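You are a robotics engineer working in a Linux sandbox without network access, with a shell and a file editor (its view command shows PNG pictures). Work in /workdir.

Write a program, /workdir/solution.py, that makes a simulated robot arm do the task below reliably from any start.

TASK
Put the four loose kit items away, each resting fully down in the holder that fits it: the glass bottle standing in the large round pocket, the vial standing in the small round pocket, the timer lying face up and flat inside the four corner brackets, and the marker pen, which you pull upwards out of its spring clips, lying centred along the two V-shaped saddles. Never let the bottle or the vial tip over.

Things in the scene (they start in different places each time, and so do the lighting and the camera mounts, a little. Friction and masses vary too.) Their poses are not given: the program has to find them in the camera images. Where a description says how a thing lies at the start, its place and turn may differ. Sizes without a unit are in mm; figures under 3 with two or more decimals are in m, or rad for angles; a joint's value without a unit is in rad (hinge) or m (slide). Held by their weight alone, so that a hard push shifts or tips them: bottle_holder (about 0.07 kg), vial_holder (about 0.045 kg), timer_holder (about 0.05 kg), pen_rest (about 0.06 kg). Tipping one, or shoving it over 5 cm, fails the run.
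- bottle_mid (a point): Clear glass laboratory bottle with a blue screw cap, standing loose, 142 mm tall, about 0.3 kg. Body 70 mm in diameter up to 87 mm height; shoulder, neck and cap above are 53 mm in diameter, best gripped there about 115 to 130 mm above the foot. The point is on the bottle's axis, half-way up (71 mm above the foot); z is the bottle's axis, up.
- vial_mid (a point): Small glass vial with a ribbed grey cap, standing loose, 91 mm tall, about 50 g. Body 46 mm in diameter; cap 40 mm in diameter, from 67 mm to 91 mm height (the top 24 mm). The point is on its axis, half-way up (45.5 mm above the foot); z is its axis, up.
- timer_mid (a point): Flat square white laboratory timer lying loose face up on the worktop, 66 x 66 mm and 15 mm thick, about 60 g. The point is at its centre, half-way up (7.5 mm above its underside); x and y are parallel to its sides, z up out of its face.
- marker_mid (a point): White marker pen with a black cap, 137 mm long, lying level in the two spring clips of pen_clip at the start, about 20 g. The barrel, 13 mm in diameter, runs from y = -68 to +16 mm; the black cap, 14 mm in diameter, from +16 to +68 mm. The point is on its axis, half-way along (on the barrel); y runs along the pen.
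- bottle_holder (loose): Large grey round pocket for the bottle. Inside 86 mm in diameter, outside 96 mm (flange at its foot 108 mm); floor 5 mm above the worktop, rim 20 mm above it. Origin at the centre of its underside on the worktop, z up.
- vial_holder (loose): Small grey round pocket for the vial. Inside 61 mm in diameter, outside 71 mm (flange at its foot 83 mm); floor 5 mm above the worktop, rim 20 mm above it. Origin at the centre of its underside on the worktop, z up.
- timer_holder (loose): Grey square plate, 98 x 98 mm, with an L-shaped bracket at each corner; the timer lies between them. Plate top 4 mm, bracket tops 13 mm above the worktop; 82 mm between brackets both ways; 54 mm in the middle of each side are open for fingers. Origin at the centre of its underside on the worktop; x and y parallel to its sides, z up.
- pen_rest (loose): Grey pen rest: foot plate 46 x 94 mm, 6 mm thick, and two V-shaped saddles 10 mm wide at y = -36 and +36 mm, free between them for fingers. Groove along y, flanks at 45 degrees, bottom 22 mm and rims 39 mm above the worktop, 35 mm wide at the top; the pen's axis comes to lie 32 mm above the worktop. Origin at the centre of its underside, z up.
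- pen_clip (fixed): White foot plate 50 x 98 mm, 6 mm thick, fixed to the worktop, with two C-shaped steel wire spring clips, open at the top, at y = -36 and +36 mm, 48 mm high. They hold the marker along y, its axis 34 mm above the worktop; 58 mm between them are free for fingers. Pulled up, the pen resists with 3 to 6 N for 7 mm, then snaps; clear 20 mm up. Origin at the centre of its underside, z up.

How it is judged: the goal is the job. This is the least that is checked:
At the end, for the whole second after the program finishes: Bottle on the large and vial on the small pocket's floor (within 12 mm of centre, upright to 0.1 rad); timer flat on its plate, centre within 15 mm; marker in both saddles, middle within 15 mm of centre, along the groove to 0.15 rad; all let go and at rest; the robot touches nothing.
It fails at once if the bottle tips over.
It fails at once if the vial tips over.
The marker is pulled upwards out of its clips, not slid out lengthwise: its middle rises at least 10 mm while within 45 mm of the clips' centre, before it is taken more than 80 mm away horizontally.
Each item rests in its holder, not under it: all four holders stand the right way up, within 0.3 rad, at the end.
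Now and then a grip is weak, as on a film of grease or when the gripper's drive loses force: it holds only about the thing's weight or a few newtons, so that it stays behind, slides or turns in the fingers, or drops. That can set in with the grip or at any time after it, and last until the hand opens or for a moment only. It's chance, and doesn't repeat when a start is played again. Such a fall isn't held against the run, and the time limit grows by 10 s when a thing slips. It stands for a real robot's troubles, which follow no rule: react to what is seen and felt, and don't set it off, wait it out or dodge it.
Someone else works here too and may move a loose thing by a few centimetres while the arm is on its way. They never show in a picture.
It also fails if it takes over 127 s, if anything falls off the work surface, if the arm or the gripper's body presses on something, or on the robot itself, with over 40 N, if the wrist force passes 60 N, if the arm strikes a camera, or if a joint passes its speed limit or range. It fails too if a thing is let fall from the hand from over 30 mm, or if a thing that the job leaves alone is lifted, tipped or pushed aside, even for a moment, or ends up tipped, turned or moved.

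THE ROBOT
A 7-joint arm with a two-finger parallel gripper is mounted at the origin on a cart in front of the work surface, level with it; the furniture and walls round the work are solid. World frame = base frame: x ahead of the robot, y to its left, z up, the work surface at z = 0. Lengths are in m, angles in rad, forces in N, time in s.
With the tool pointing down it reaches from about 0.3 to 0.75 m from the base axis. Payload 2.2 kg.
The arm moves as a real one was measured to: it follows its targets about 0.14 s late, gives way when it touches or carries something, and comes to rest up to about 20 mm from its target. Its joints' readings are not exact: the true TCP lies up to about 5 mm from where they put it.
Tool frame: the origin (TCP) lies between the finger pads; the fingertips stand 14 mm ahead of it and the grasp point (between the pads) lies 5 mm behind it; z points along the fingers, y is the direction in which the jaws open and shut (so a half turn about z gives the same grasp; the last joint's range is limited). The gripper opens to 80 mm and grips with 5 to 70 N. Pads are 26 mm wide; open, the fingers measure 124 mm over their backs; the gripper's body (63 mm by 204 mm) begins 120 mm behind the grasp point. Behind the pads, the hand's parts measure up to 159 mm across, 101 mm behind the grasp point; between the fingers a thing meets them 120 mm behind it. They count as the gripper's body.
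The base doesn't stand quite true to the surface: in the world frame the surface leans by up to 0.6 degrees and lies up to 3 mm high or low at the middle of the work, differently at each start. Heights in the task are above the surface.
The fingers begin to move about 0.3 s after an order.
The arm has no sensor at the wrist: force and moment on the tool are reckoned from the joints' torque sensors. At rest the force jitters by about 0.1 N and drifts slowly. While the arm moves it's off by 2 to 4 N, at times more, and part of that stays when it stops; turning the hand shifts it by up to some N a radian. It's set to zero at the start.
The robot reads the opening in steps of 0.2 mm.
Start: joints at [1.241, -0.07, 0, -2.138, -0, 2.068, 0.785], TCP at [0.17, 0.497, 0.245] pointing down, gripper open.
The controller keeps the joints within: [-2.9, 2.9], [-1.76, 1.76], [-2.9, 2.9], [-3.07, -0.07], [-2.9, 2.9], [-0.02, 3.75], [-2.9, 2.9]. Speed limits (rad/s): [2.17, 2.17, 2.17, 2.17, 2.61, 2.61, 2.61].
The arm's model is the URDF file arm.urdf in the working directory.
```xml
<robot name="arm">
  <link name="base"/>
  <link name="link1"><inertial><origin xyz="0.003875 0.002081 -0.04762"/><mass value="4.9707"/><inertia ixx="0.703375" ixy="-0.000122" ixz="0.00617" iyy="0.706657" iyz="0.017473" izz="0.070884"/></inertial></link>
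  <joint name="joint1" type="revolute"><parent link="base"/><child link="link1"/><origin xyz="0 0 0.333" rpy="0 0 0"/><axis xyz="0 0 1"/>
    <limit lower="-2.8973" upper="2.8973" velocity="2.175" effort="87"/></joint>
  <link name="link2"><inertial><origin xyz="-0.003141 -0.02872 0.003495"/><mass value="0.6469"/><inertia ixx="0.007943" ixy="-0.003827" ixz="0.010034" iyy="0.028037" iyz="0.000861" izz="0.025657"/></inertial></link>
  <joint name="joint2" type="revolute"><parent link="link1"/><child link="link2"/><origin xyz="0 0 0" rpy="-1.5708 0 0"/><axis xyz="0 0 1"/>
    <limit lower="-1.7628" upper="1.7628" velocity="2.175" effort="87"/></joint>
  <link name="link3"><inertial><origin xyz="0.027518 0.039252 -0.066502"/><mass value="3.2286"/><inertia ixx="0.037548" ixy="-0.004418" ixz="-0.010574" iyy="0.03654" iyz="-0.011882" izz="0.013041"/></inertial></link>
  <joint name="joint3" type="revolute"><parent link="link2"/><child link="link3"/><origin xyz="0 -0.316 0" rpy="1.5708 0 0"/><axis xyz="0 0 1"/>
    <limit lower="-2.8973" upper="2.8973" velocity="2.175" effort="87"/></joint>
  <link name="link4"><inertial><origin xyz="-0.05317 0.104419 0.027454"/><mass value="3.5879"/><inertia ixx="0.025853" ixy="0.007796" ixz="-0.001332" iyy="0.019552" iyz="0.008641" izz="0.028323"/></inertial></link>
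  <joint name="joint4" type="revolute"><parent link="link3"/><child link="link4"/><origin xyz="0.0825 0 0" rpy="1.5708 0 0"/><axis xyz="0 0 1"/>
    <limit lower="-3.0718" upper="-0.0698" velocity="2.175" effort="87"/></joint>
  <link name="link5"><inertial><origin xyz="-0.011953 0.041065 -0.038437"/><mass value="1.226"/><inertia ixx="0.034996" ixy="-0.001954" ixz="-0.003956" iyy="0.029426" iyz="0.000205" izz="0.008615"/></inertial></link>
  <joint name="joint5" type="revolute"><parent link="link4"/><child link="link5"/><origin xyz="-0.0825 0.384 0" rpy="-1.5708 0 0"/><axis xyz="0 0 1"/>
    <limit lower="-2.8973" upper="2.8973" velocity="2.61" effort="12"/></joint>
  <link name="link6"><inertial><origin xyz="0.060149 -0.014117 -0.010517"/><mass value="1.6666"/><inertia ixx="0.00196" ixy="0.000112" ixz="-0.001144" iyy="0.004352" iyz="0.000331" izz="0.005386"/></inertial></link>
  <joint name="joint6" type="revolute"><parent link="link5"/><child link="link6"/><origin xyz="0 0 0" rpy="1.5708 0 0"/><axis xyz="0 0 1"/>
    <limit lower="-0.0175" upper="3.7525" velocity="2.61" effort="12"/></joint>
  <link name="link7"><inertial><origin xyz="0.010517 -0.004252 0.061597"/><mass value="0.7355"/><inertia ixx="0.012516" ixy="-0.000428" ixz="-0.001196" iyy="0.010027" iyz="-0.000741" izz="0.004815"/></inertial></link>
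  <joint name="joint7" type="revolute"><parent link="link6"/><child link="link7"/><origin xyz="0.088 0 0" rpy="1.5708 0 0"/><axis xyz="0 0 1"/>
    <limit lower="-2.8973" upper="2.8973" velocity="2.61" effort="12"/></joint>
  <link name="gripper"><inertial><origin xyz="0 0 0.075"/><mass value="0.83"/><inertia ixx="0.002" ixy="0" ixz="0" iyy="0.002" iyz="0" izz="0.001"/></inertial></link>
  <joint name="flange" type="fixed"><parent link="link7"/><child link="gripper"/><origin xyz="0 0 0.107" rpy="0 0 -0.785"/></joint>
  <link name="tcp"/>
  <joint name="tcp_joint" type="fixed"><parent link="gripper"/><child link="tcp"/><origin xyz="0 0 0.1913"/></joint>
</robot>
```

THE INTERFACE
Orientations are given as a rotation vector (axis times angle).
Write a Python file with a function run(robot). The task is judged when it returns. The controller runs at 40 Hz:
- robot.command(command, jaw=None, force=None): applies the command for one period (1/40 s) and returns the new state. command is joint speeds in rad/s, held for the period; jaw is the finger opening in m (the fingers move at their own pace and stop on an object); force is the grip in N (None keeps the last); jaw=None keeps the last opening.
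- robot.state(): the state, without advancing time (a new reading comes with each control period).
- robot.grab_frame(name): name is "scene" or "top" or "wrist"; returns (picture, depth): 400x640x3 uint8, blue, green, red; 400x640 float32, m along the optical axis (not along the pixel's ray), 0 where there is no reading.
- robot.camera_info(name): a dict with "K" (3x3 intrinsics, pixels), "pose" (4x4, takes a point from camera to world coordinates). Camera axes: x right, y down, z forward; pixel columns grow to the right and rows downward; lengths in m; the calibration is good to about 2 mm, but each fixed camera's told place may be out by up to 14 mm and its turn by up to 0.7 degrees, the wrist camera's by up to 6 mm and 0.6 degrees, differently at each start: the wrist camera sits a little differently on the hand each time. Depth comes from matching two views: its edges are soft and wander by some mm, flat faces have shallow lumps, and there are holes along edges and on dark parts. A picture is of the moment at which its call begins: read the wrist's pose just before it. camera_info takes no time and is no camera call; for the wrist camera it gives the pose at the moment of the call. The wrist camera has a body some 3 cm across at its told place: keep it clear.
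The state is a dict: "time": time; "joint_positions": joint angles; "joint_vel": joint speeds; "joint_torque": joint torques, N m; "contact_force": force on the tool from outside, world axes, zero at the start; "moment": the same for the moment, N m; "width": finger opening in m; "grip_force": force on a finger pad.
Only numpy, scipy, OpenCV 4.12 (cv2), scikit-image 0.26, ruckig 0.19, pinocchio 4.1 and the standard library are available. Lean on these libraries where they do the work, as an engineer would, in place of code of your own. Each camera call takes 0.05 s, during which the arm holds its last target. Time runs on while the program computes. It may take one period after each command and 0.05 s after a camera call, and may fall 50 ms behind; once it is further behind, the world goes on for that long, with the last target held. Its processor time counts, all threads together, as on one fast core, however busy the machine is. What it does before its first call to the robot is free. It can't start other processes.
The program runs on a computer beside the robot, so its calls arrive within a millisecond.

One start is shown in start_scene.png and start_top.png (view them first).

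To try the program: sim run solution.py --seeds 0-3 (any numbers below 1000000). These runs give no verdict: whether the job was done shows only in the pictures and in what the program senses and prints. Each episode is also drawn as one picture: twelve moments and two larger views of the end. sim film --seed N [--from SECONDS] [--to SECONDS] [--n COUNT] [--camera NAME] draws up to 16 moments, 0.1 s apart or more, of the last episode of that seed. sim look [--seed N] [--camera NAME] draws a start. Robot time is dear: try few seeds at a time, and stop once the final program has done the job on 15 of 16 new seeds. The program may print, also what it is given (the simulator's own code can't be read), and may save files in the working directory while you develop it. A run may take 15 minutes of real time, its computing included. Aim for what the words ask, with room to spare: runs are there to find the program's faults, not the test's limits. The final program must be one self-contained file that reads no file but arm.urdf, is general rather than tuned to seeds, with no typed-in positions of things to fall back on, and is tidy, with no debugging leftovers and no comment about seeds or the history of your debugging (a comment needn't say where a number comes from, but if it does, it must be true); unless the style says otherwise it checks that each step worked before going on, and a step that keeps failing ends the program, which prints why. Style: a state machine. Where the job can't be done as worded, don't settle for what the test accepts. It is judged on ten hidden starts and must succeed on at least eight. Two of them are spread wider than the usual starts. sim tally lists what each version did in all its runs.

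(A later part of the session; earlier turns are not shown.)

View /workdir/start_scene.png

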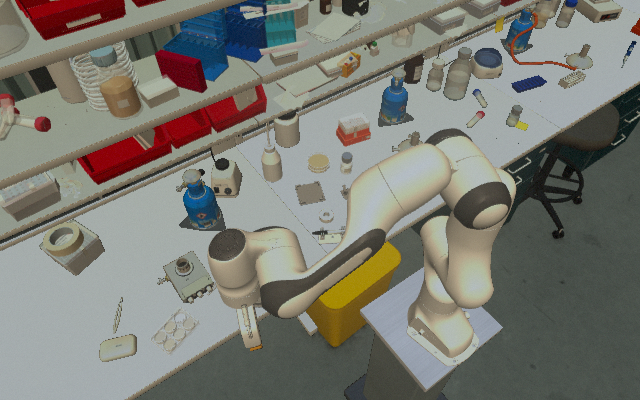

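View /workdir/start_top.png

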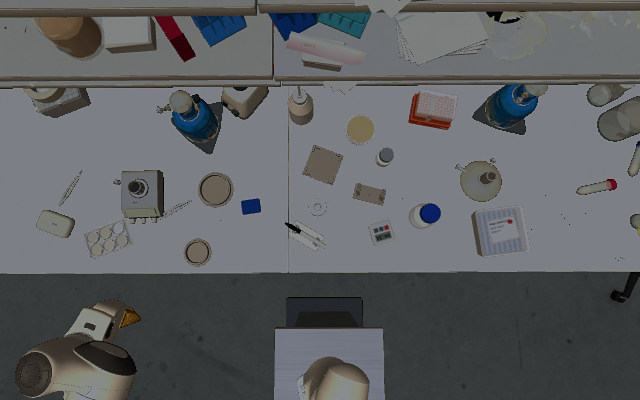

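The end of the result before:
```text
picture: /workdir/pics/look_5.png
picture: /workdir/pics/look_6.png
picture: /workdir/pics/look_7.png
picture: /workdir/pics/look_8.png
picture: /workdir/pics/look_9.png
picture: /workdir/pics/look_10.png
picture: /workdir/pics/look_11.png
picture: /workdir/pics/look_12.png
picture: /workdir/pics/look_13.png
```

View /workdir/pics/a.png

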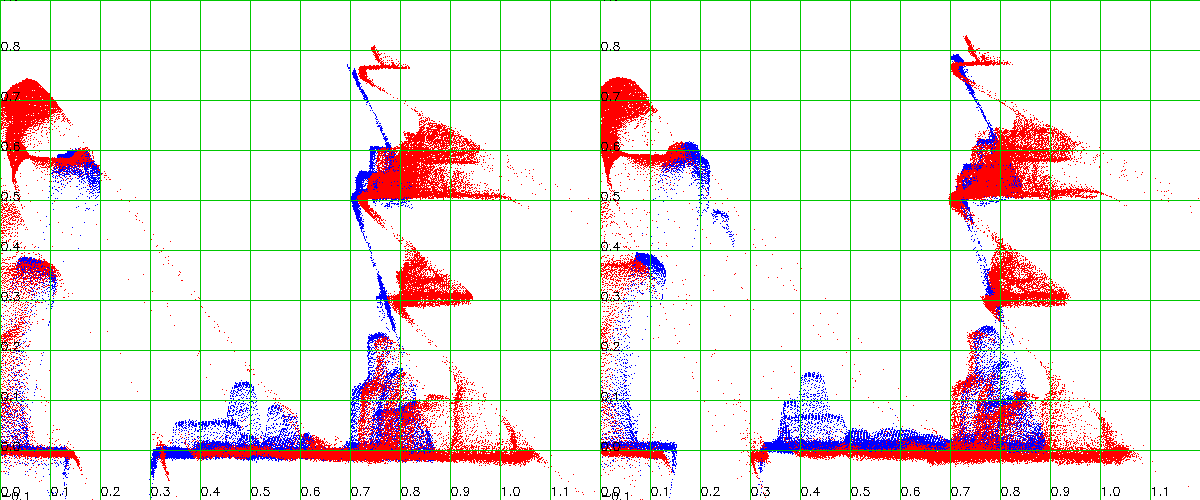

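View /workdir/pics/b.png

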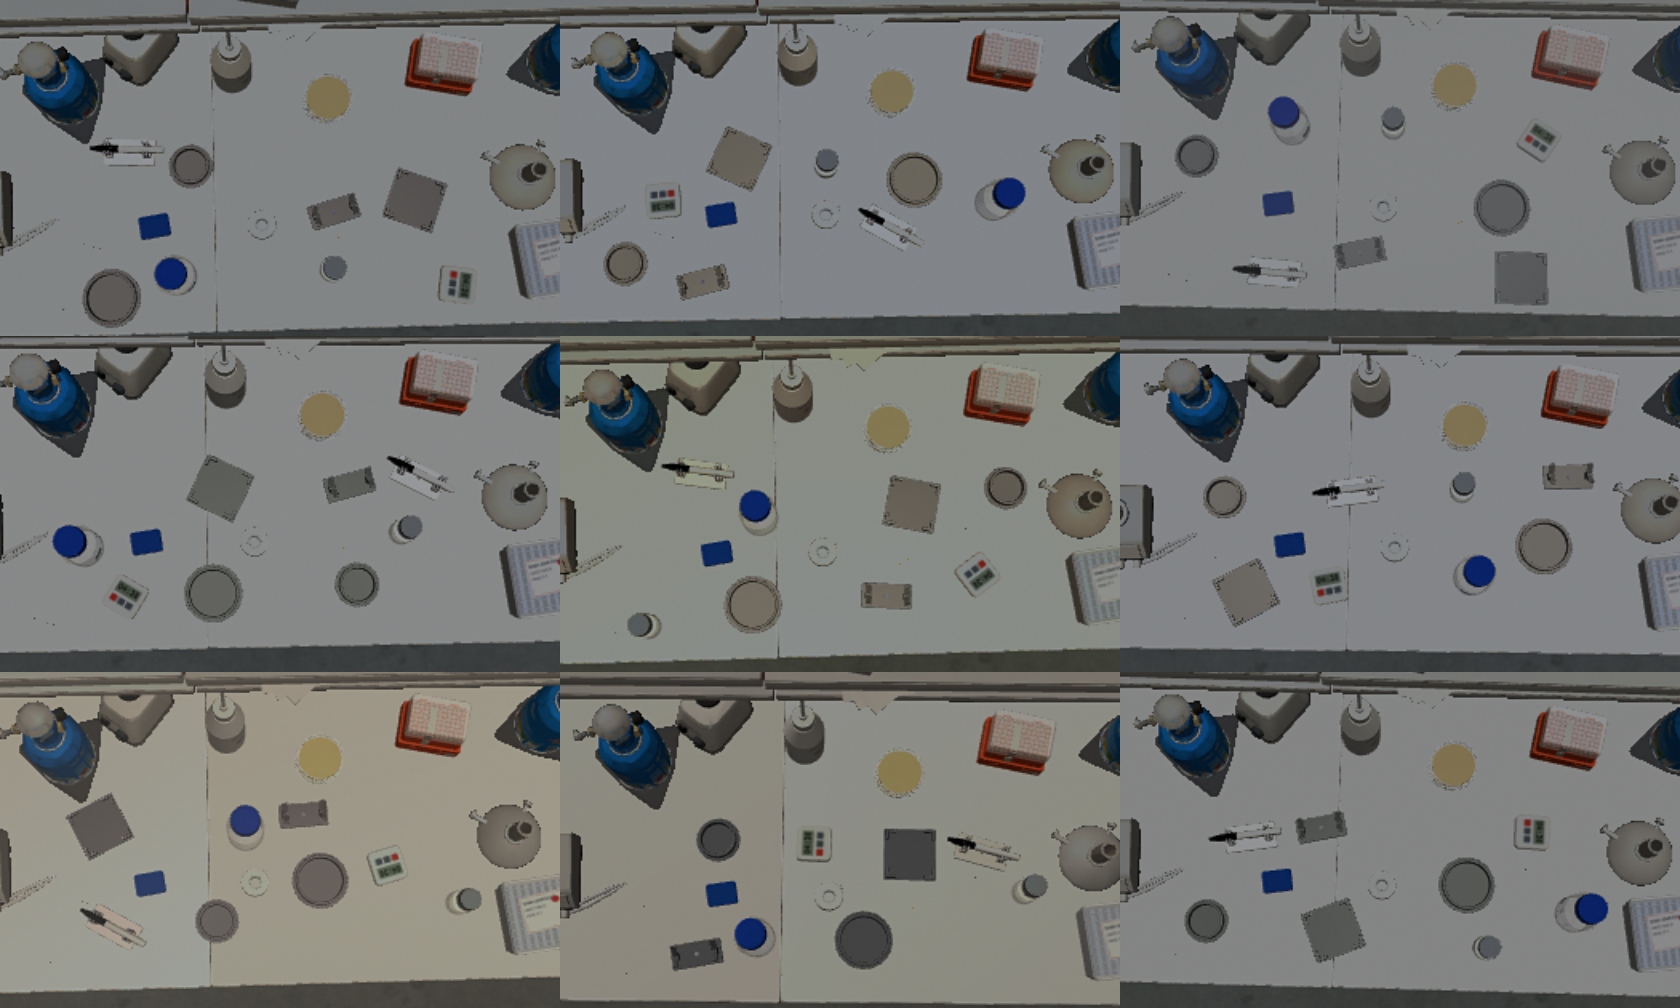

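```bash
cd /workdir; cat > dev/probe.py <<'E'
import numpy as np, pickle, glob, pinocchio as pin, time
from scipy.spatial.transform import Rotation as Ro
m=pin.buildModelFromUrdf('/workdir/arm.urdf');dd=m.createData();F=m.getFrameId('tcp')
def ik(p,q):
    T=pin.SE3(Ro.from_euler('z',p[3]).as_matrix()@np.diag([1.,-1,-1]),np.array(p[:3]));q=q.copy();a=[0,1,3,4,5,6]
    for _ in range(4):
        J=pin.computeFrameJacobian(m,dd,q,F,pin.LOCAL);pin.framesForwardKinematics(m,dd,q)
        q[a]+=np.linalg.solve(J[:,a],pin.log6(dd.oMf[F].actInv(T)).vector)
    return q
def run(robot):
    s=robot.state();q=s['joint_positions'].copy();q[2]=0;pin.framesForwardKinematics(m,dd,q)
    S=dict(q=q,p=np.r_[dd.oMf[F].translation,1.241]);log=[];fr=[]
    def step(p,**k):
        qn=ik(p,S['q']);s=robot.command((qn-S['q'])*40,**k);S['q']=qn;log.append((qn,s))
    def go(p,T,hold=.8):
        p0=S['p'];p=np.array(p);n=int(T*40)
        for i in range(1,n+1):
            u=i/n;step(p0+(p-p0)*(10*u**3-15*u**4+6*u**5))
        S['p']=p
        for i in range(int(hold*40)):step(p)
    def snap(c='wrist'):
        fr.append((robot.camera_info(c),)+tuple(robot.grab_frame(c))+(robot.state(),))
    snap('top');snap('scene');snap()
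    go([.5,.25,.27,0],1.8);snap()
    go([.5,0,.27,0],1.);snap()
    go([.5,-.25,.27,0],1.);snap()
    go([.56,-.1,.17,0],1.);snap()
    go([.56,-.1,.06,0],1.);snap()
    go([.56,-.1,.06,1.5],1.5);snap()
    go([.56,-.1,.06,-1.5],2.5);snap()
    go([.56,-.09,.06,-1.5],.5);go([.55,-.09,.06,-1.5],.5);go([.55,-.09,.07,-1.5],.5)
    go([.6,.13,.12,-1.5],1.2);snap()
    for j in (.04,0.0,.08):
        for i in range(50):step(S['p'],jaw=j,force=20)
        snap()
    go([.45,.28,.18,0],1.5);snap()
    go([.42,-.15,.2,0],1.5);snap()
    pickle.dump((log,fr),open('/workdir/data/probe.pkl','wb'))
E
time sim run dev/probe.py --seeds 1; cat > dev/v3.py <<'E'
import numpy as np,pickle,cv2
def cloud(info,d):
    K=info['K'];v,u=np.mgrid[:400,:640]
    P=np.stack([(u-K[0,2])/K[0,0]*d,(v-K[1,2])/K[1,1]*d,d],-1)
    return P@info['pose'][:3,:3].T+info['pose'][:3,3]
log,fr=pickle.load(open('data/probe.pkl','rb'))
o=[]
for k in (3,4,5,6,7,10,12,14):
    info,im,d,s=fr[k];z=cloud(info,d)[...,2]
    c=cv2.applyColorMap(np.clip((z+0.01)/0.05*255,0,255).astype(np.uint8),cv2.COLORMAP_TURBO);c[d==0]=0
    o.append(np.hstack([im,c]))
cv2.imwrite('pics/a.png',np.vstack(o[:4]));cv2.imwrite('pics/b.png',np.vstack(o[4:]))
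E
python dev/v3.py; python -c "import matplotlib"
```

View /workdir/pics/a.png

View /workdir/pics/b.png

```text
seed 1: ran (31.82 s, 0.07 s of it while the program computed)
  peaks (forces smoothed over 0.04 s; joint_speed as a share of its limit): {'wrist_N': 2.63, 'joint_speed': 0.85}
seed 1 drawn, picture: /workdir/pics/film_3_1.png
1 run

real	0m20.630s
user	0m0.024s
sys	0m0.000s
Traceback (most recent call last):
  File "<string>", line 1, in <module>
    import matplotlib
ModuleNotFoundError: No module named 'matplotlib'
```

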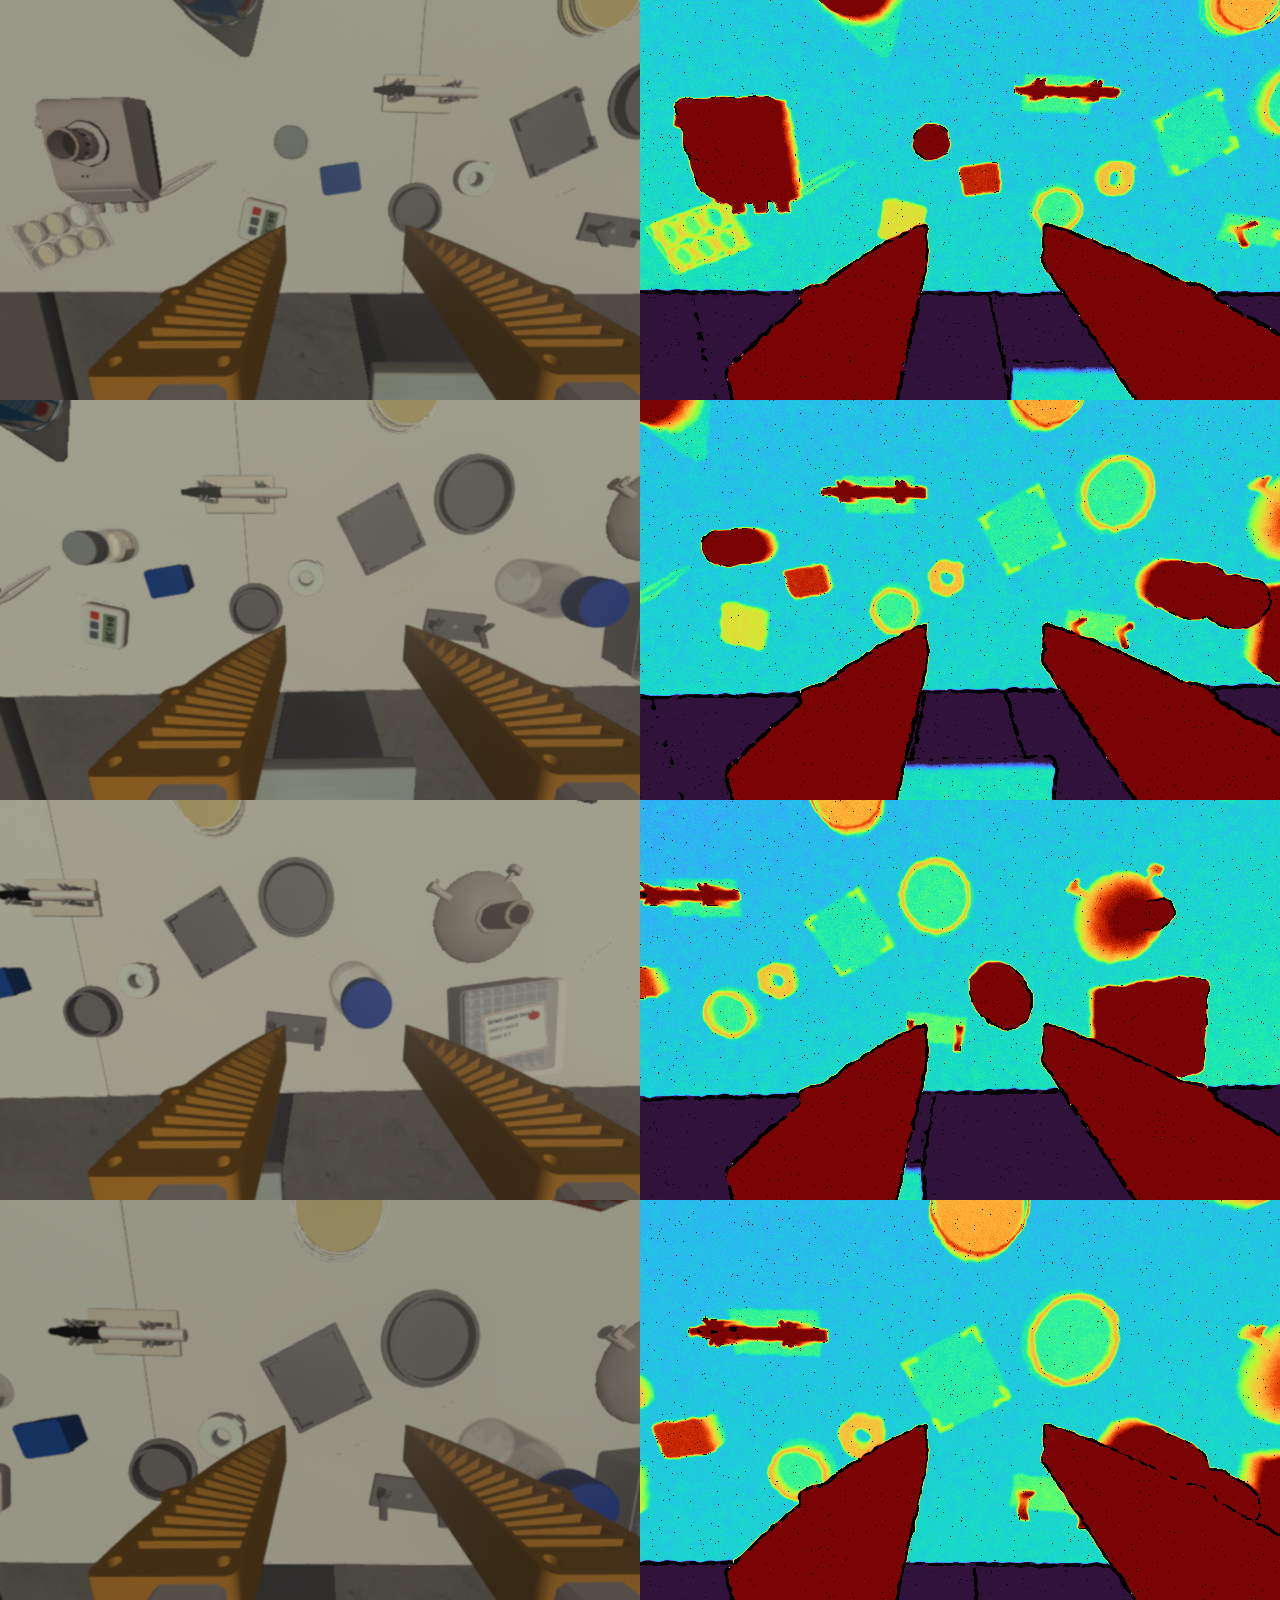

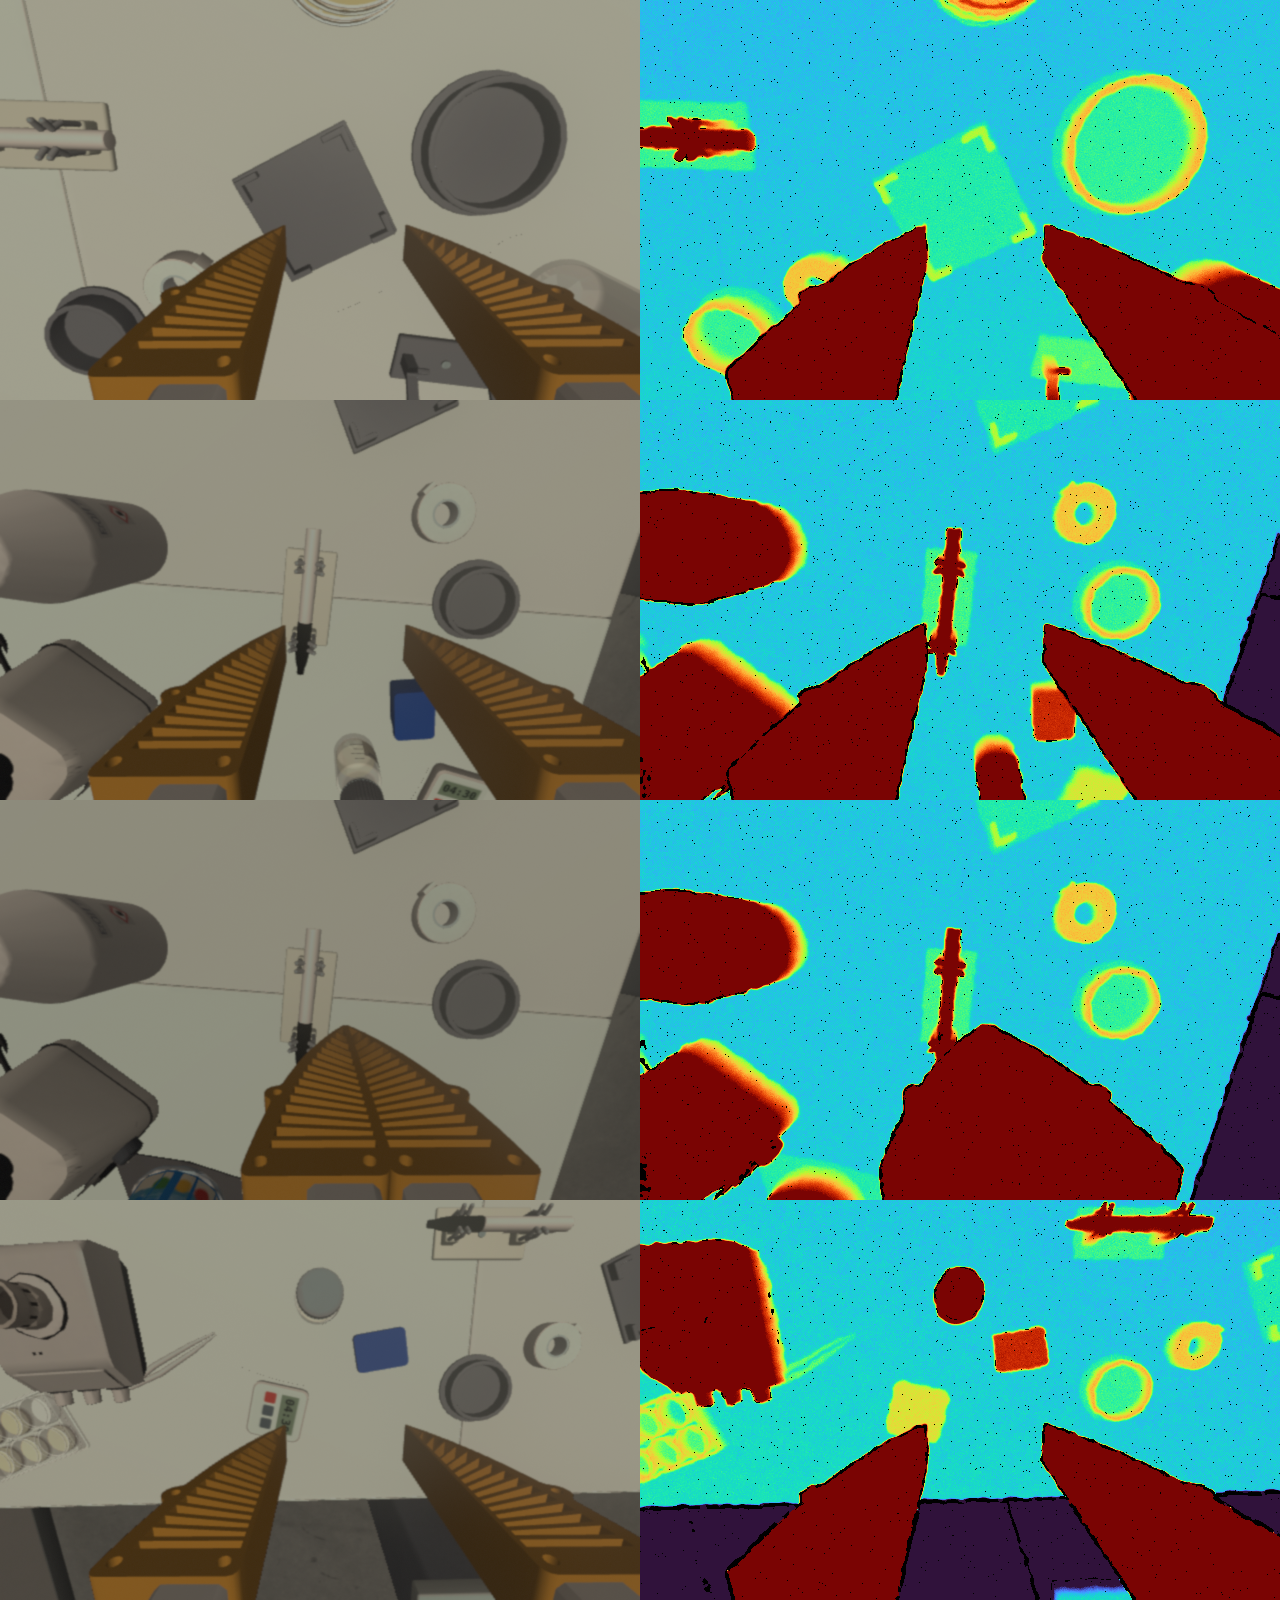

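```bash
cd /workdir; cat > dev/plot.py <<'E'
import numpy as np,cv2
def plot(series,path,W=1500,H=170):
    out=[]
    for name,t,Y in series:
        Y=np.asarray(Y,float).reshape(len(t),-1);t=np.asarray(t);im=np.full((H,W,3),255,np.uint8)
        lo,hi=np.nanmin(Y),np.nanmax(Y);hi+=1e-9
        fy=lambda y:(H-8-(y-lo)/(hi-lo)*(H-24));fx=lambda x:(x-t[0])/(t[-1]-t[0])*(W-1)
        st=max(1,int((t[-1]-t[0])/30))
        for k in range(int(t[0])+1,int(t[-1])+1,st): cv2.line(im,(int(fx(k)),0),(int(fx(k)),H),(225,)*3);cv2.putText(im,str(k),(int(fx(k)),H-2),0,.35,(90,)*3)
        if lo<0<hi: cv2.line(im,(0,int(fy(0))),(W,int(fy(0))),(180,)*3)
        for y,c in zip(Y.T,[(0,0,255),(0,160,0),(255,0,0),(0,0,0),(200,0,200),(0,170,220),(200,200,0)]):
            cv2.polylines(im,[np.c_[fx(t),fy(y)].astype(np.int32)],0,c,1,cv2.LINE_AA)
        cv2.putText(im,f'{name} [{lo:.4g},{hi:.4g}]',(5,14),0,.5,0);im[-1]=0;out.append(im)
    cv2.imwrite(path,np.vstack(out))
E
cat > dev/v4.py <<'E'
import numpy as np,pickle,cv2,pinocchio as pin
from plot import plot
m=pin.buildModelFromUrdf('arm.urdf');dd=m.createData();F=m.getFrameId('tcp')
def fk(q): pin.framesForwardKinematics(m,dd,q);return dd.oMf[F].homogeneous.copy()
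log,fr=pickle.load(open('data/probe.pkl','rb'))
t=np.array([s['time'] for _,s in log]);qc=np.array([q for q,_ in log]);q=np.array([s['joint_positions'] for _,s in log])
qd=np.array([np.interp(t-.125,t,qc[:,j]) for j in range(7)]).T
P=lambda Q:np.array([fk(a)[:3,3] for a in Q])
plot([('qc',t,qc),('q-qd 1-4',t,(q-qd)[:,:4]),('q-qd 5-7',t,(q-qd)[:,4:]),('tcp err',t,P(q)-P(qd)),('F',t,[s['contact_force'] for _,s in log]),('w',t,[s['width'] for _,s in log]),('gf',t,[s['grip_force'] for _,s in log])],'pics/a.png',H=200)
def cloud(K,T,d):
    v,u=np.mgrid[:400,:640]
    P=np.stack([(u-K[0,2])/K[0,0]*d,(v-K[1,2])/K[1,1]*d,d],-1)
    return P@T[:3,:3].T+T[:3,3]
o=[]
FR=[fr[2],fr[7],fr[12]]+[(lambda D:D['wrist']+(D['state'],))(pickle.load(open('data/start_1.pkl','rb')))]
for info,im,d,s in FR:
    X=np.linalg.inv(fk(s['joint_positions']))@info['pose'];print(X[:3].round(4),s['width'])
    P=cloud(info['K'],X,d);hsv=cv2.cvtColor(im,cv2.COLOR_BGR2HSV);ok=(d>0)&(d<.23)&(hsv[...,1]>120)&(hsv[...,0]<25);P=P[ok]
    I=np.full((500,1000,3),255,np.uint8)
    for k in range(0,1000,30): cv2.line(I,(k,0),(k,500),(220,)*3);cv2.line(I,(0,k),(1000,k),(220,)*3)
    for a,b,c in ((1,2,300),(0,2,750)):
        I[np.clip((P[:,b]*3000+420).astype(int),0,499),np.clip((P[:,a]*3000+c).astype(int),0,999)]=0
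        cv2.circle(I,(c,420),3,(0,0,255),-1)
    o.append(I)
cv2.imwrite('pics/b.png',np.vstack([np.hstack(o[:2]),np.hstack(o[2:])]))
for info,im,d,s in fr[3:]:
    P=cloud(info['K'],info['pose'],d)[d>0];P=P[abs(P[:,2])<.015]
    for th in (.005,.002,.001,.001):
        A=np.c_[P[:,0]-.55,P[:,1],np.ones(len(P))];c=np.linalg.lstsq(A,P[:,2],rcond=None)[0];r=P[:,2]-A@c;P=P[abs(r)<2*th]
    print(c.round(4),r.std().round(5),info['pose'][:3,3].round(3))
E
python dev/v4.py
```

View /workdir/pics/a.png

View /workdir/pics/b.png

View /workdir/pics/film_3_1.png

```text
[[-8.000e-04 -9.701e-01 -2.425e-01  7.240e-02]
 [ 1.000e+00 -8.000e-04 -1.000e-04 -2.320e-02]
 [-1.000e-04 -2.425e-01  9.701e-01 -1.724e-01]] 0.080472
[[-8.000e-04 -9.701e-01 -2.425e-01  7.240e-02]
 [ 1.000e+00 -8.000e-04 -1.000e-04 -2.320e-02]
 [-1.000e-04 -2.425e-01  9.701e-01 -1.724e-01]] 0.080472
[[-8.000e-04 -9.702e-01 -2.425e-01  7.240e-02]
 [ 1.000e+00 -8.000e-04 -1.000e-04 -2.320e-02]
 [-1.000e-04 -2.425e-01  9.702e-01 -1.724e-01]] 0.000504
[[-8.000e-04 -9.702e-01 -2.425e-01  7.240e-02]
 [ 1.000e+00 -8.000e-04 -1.000e-04 -2.320e-02]
 [-1.000e-04 -2.425e-01  9.702e-01 -1.724e-01]] 0.080472
[-0.0046  0.002   0.0038] 0.00083 [0.571 0.27  0.439]
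[-0.0051 -0.0006  0.0042] 0.00083 [0.58  0.021 0.437]
[-0.0069 -0.0032  0.0037] 0.00083 [ 0.571 -0.228  0.438]
[-0.0057 -0.0017  0.004 ] 0.00075 [ 0.633 -0.074  0.337]
[-0.0057 -0.0015  0.0038] 0.00068 [ 0.632 -0.074  0.226]
[-0.0051 -0.0067  0.0033] 0.00069 [ 0.544 -0.025  0.228]
[-0.0007 -0.0009  0.0037] 0.00068 [ 0.59  -0.169  0.227]
[0.0001 0.0013 0.0036] 0.00072 [0.625 0.059 0.29 ]
[0.0002 0.0013 0.0035] 0.00072 [0.625 0.059 0.29 ]
[0.0002 0.0014 0.0035] 0.00072 [0.625 0.059 0.29 ]
[0.0001 0.0013 0.0036] 0.00072 [0.625 0.059 0.29 ]
[-0.0049  0.0029  0.0032] 0.00076 [0.529 0.306 0.346]
[-0.0056 -0.0022  0.0037] 0.00078 [ 0.49  -0.126  0.369]
```

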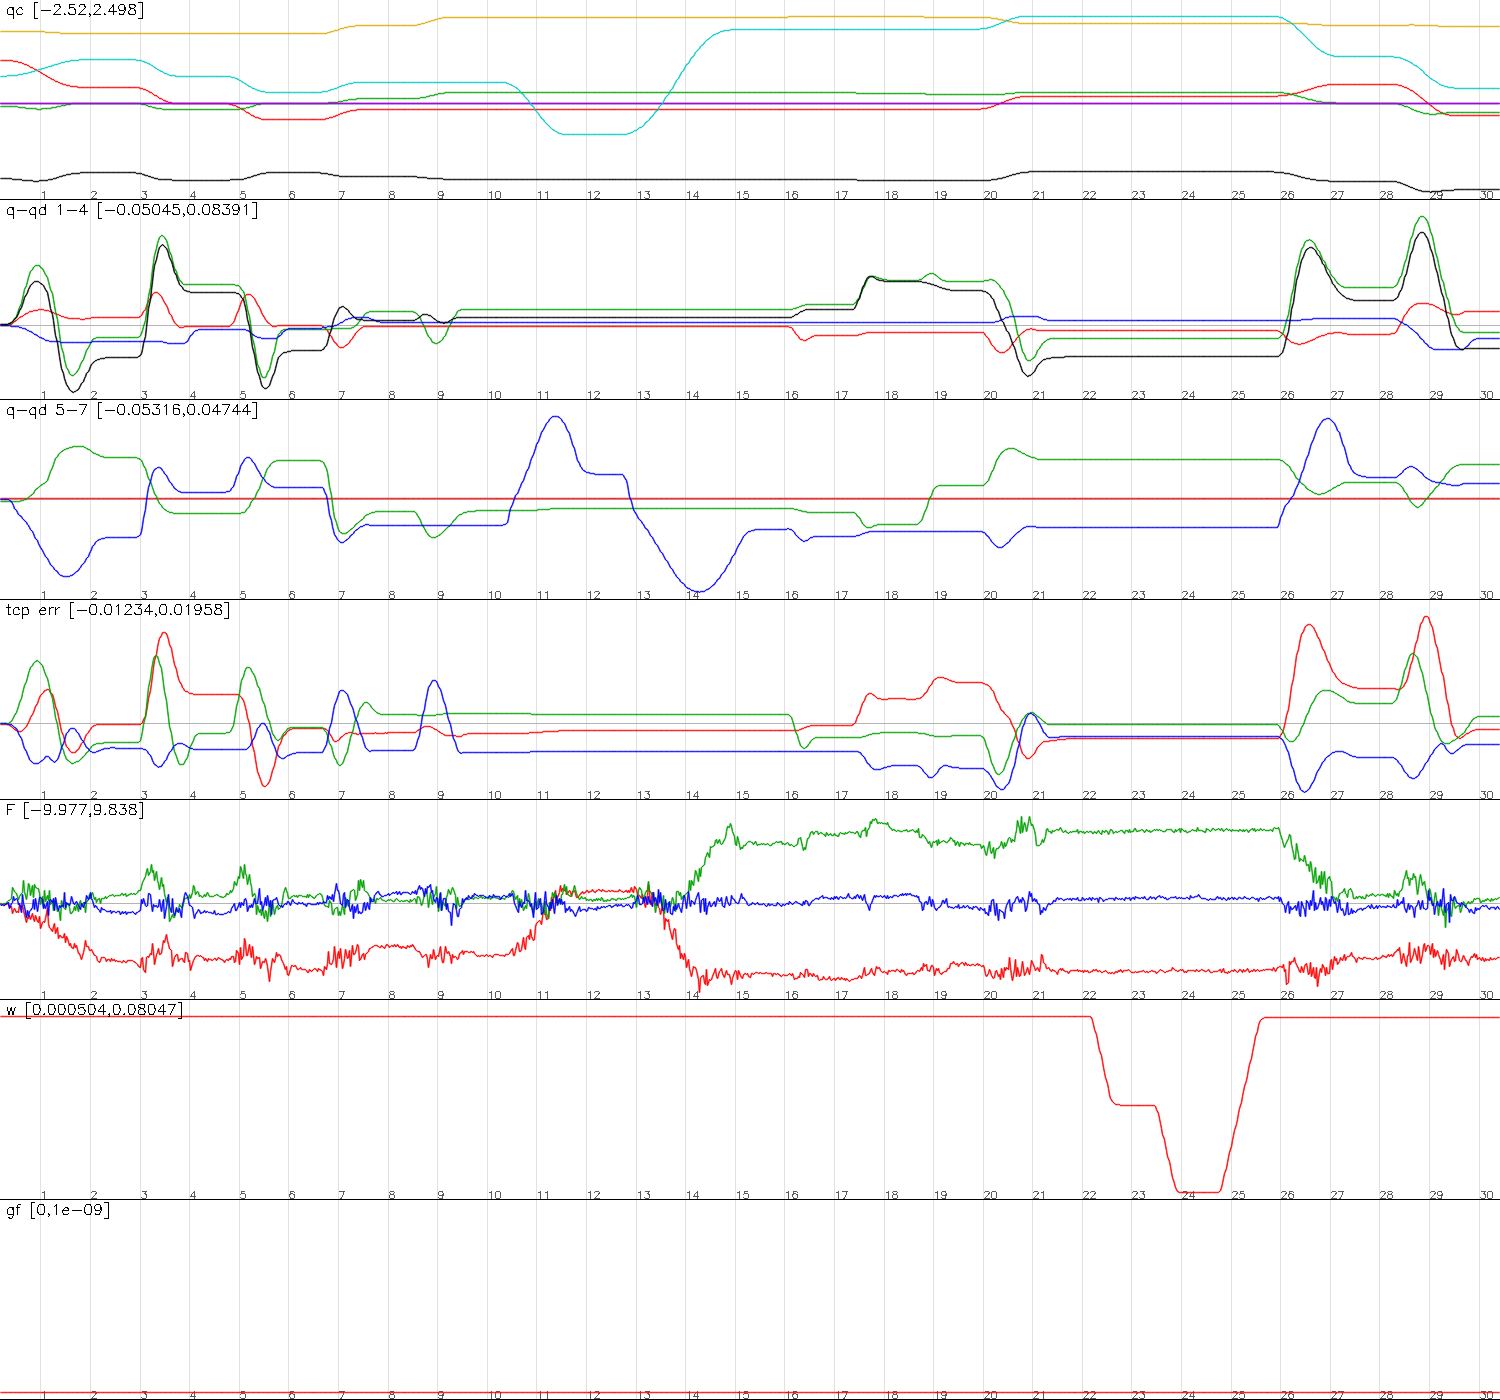

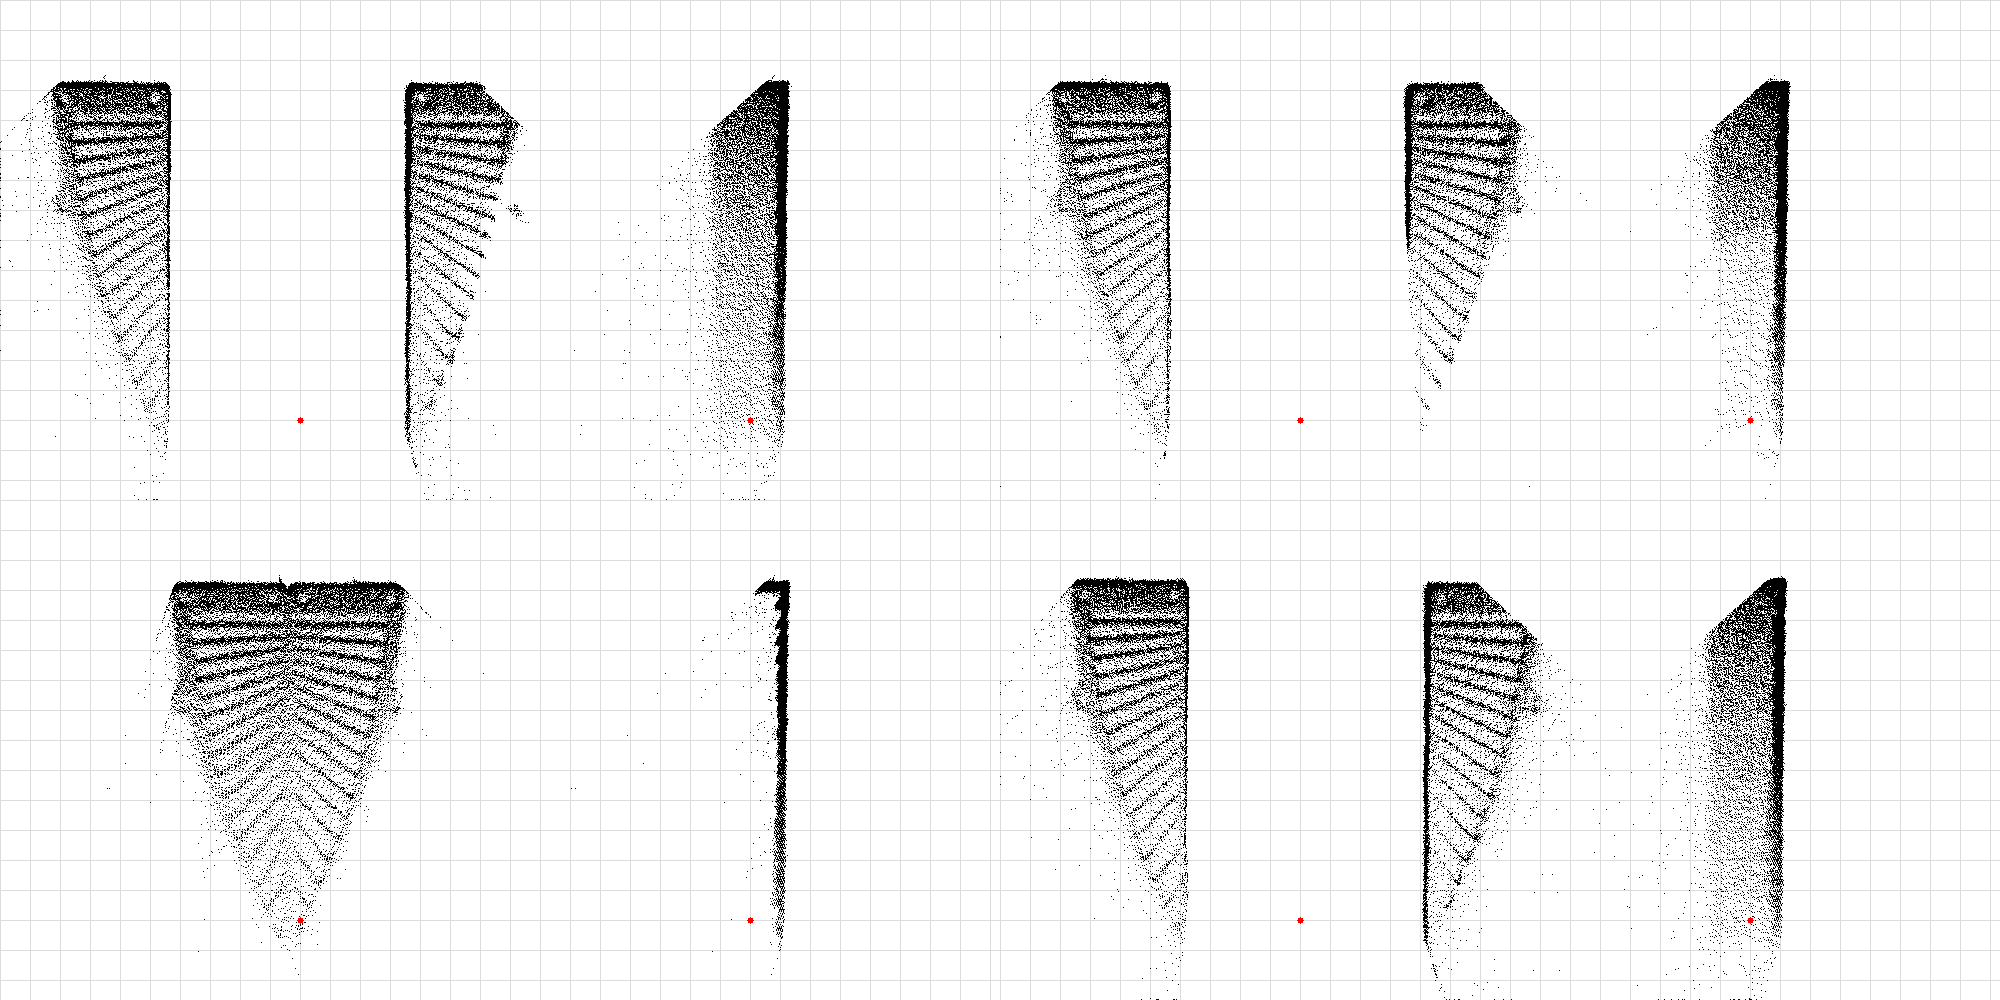

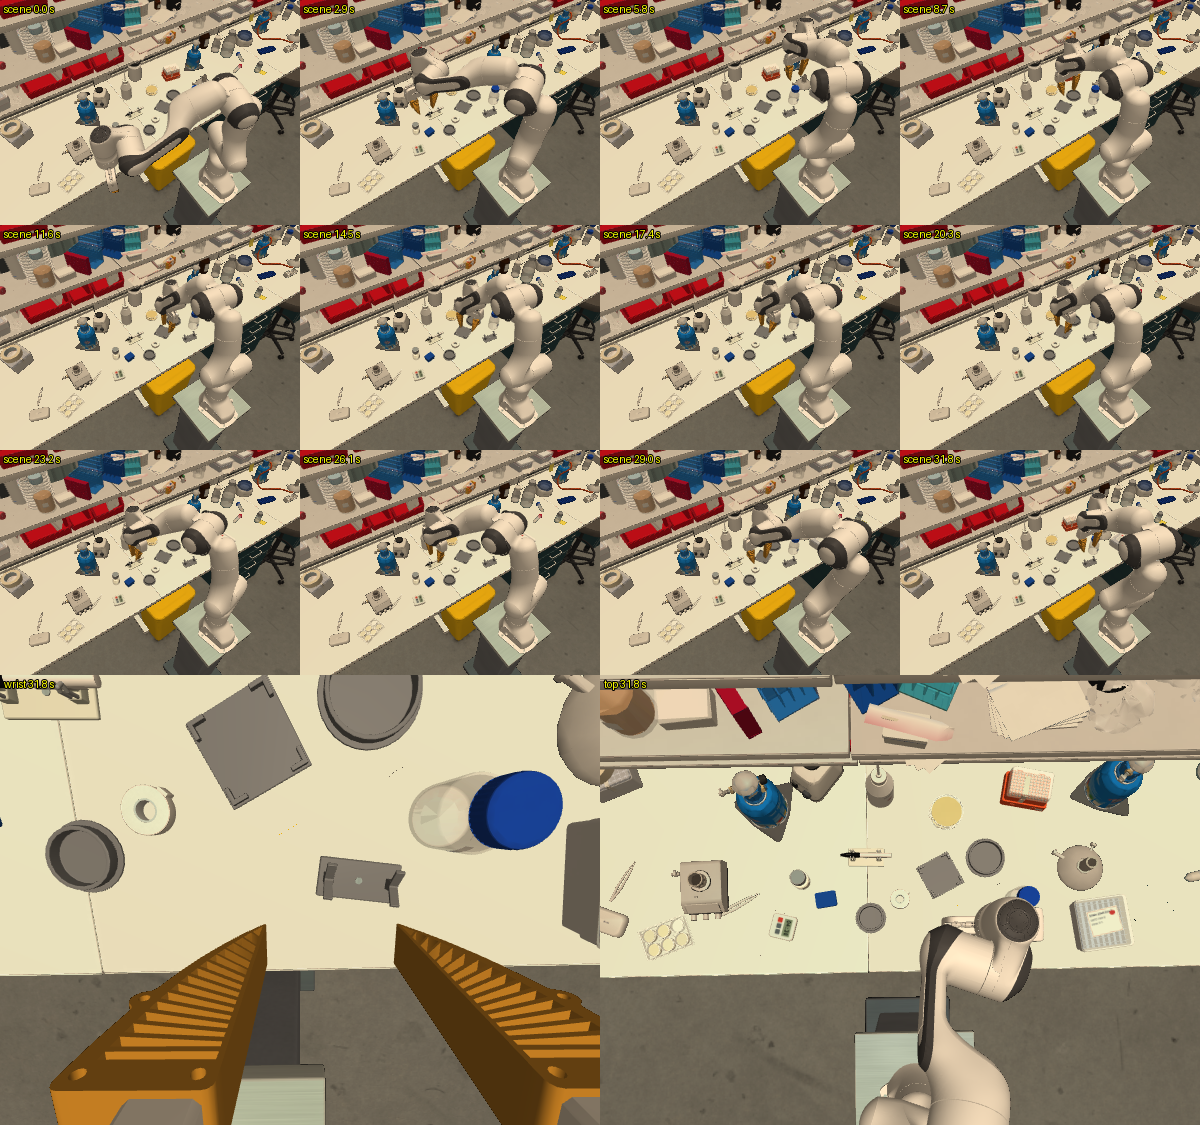

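```bash
cd /workdir; cat > dev/probe2.py <<'E'
import numpy as np, pickle, glob, pinocchio as pin, time
from scipy.spatial.transform import Rotation as Ro
m=pin.buildModelFromUrdf('/workdir/arm.urdf');dd=m.createData();F=m.getFrameId('tcp')
def ik(p,q):
    T=pin.SE3(Ro.from_euler('z',p[3]).as_matrix()@np.diag([1.,-1,-1]),np.array(p[:3]));q=q.copy();a=[0,1,3,4,5,6]
    for _ in range(4):
        J=pin.computeFrameJacobian(m,dd,q,F,pin.LOCAL);pin.framesForwardKinematics(m,dd,q)
        q[a]+=np.linalg.solve(J[:,a],pin.log6(dd.oMf[F].actInv(T)).vector)
    return q
def run(robot):
    s=robot.state();q=s['joint_positions'].copy();q[2]=0;pin.framesForwardKinematics(m,dd,q)
    S=dict(q=q,u=q.copy(),I=np.zeros(7),p=np.r_[dd.oMf[F].translation,1.241],s=s,G=(1,4,0),m=q.copy());log=[];H=[q]*3
    def step(p,**k):
        qn=ik(p,S['q']);H.append(qn);S['m']=S['m']+(H[-3]-S['m'])*.25
        e=S['m']-S['s']['joint_positions'];kp,ki,c=S['G']
        S['I']=np.clip(S['I']+(ki*e+c*np.tanh(e/.0015))/40,-.06,.06)
        u=qn+kp*e+S['I'];v=np.clip((u-S['u'])*40,-1.9,1.9);S['u']+=v/40
        s=S['s']=robot.command(v,**k);S['q']=qn;log.append((qn,s,S['u'].copy()))
    def go(p,T,hold=.8):
        p0=S['p'];p=np.array(p);n=int(T*40)
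        for i in range(1,n+1):
            u=i/n;step(p0+(p-p0)*(10*u**3-15*u**4+6*u**5))
        S['p']=p
        for i in range(int(hold*40)):step(p)
    go([.5,.2,.27,0],2.)
    for G in [(1,5,0),(1,5,.06),(2,10,.06),(3,15,.1)]:
        S['G']=G
        go([.45,-.1,.27,.5],1.2);go([.445,-.095,.27,.5],.3);go([.445,-.095,.2,.5],.8);go([.55,.2,.27,0],1.2)
    pickle.dump(log,open('/workdir/data/probe2.pkl','wb'))
E
sim run dev/probe2.py --seeds 2; cat > dev/v5.py <<'E'
import numpy as np,pickle,cv2,pinocchio as pin
from plot import plot
m=pin.buildModelFromUrdf('arm.urdf');dd=m.createData();F=m.getFrameId('tcp')
def fk(q): pin.framesForwardKinematics(m,dd,q);return dd.oMf[F].homogeneous.copy()
log=pickle.load(open('data/probe2.pkl','rb'))
t=np.array([s[1]['time'] for s in log]);qc=np.array([q[0] for q in log]);q=np.array([s[1]['joint_positions'] for s in log]);u=np.array([q[2] for q in log])
qd=np.array([np.interp(t-.125,t,qc[:,j]) for j in range(7)]).T
P=lambda Q:np.array([fk(a)[:3,3] for a in Q])
plot([('p',t,P(qc)),('q-qd',t,np.clip(q-qd,-.015,.015)),('u-qc',t,u-qc),('tcp err',t,np.clip(P(q)-P(qd),-.006,.006)),('Fz',t,[s[1]['contact_force'][2] for s in log])],'pics/a.png',H=240,W=1900)
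E
python dev/v5.py
```

View /workdir/pics/a.png

```text
seed 2: ran (30.9 s)
  peaks (forces smoothed over 0.04 s; joint_speed as a share of its limit): {'wrist_N': 39.32, 'joint_speed': 1.05}
seed 2 drawn, picture: /workdir/pics/film_4_2.png
1 run
```

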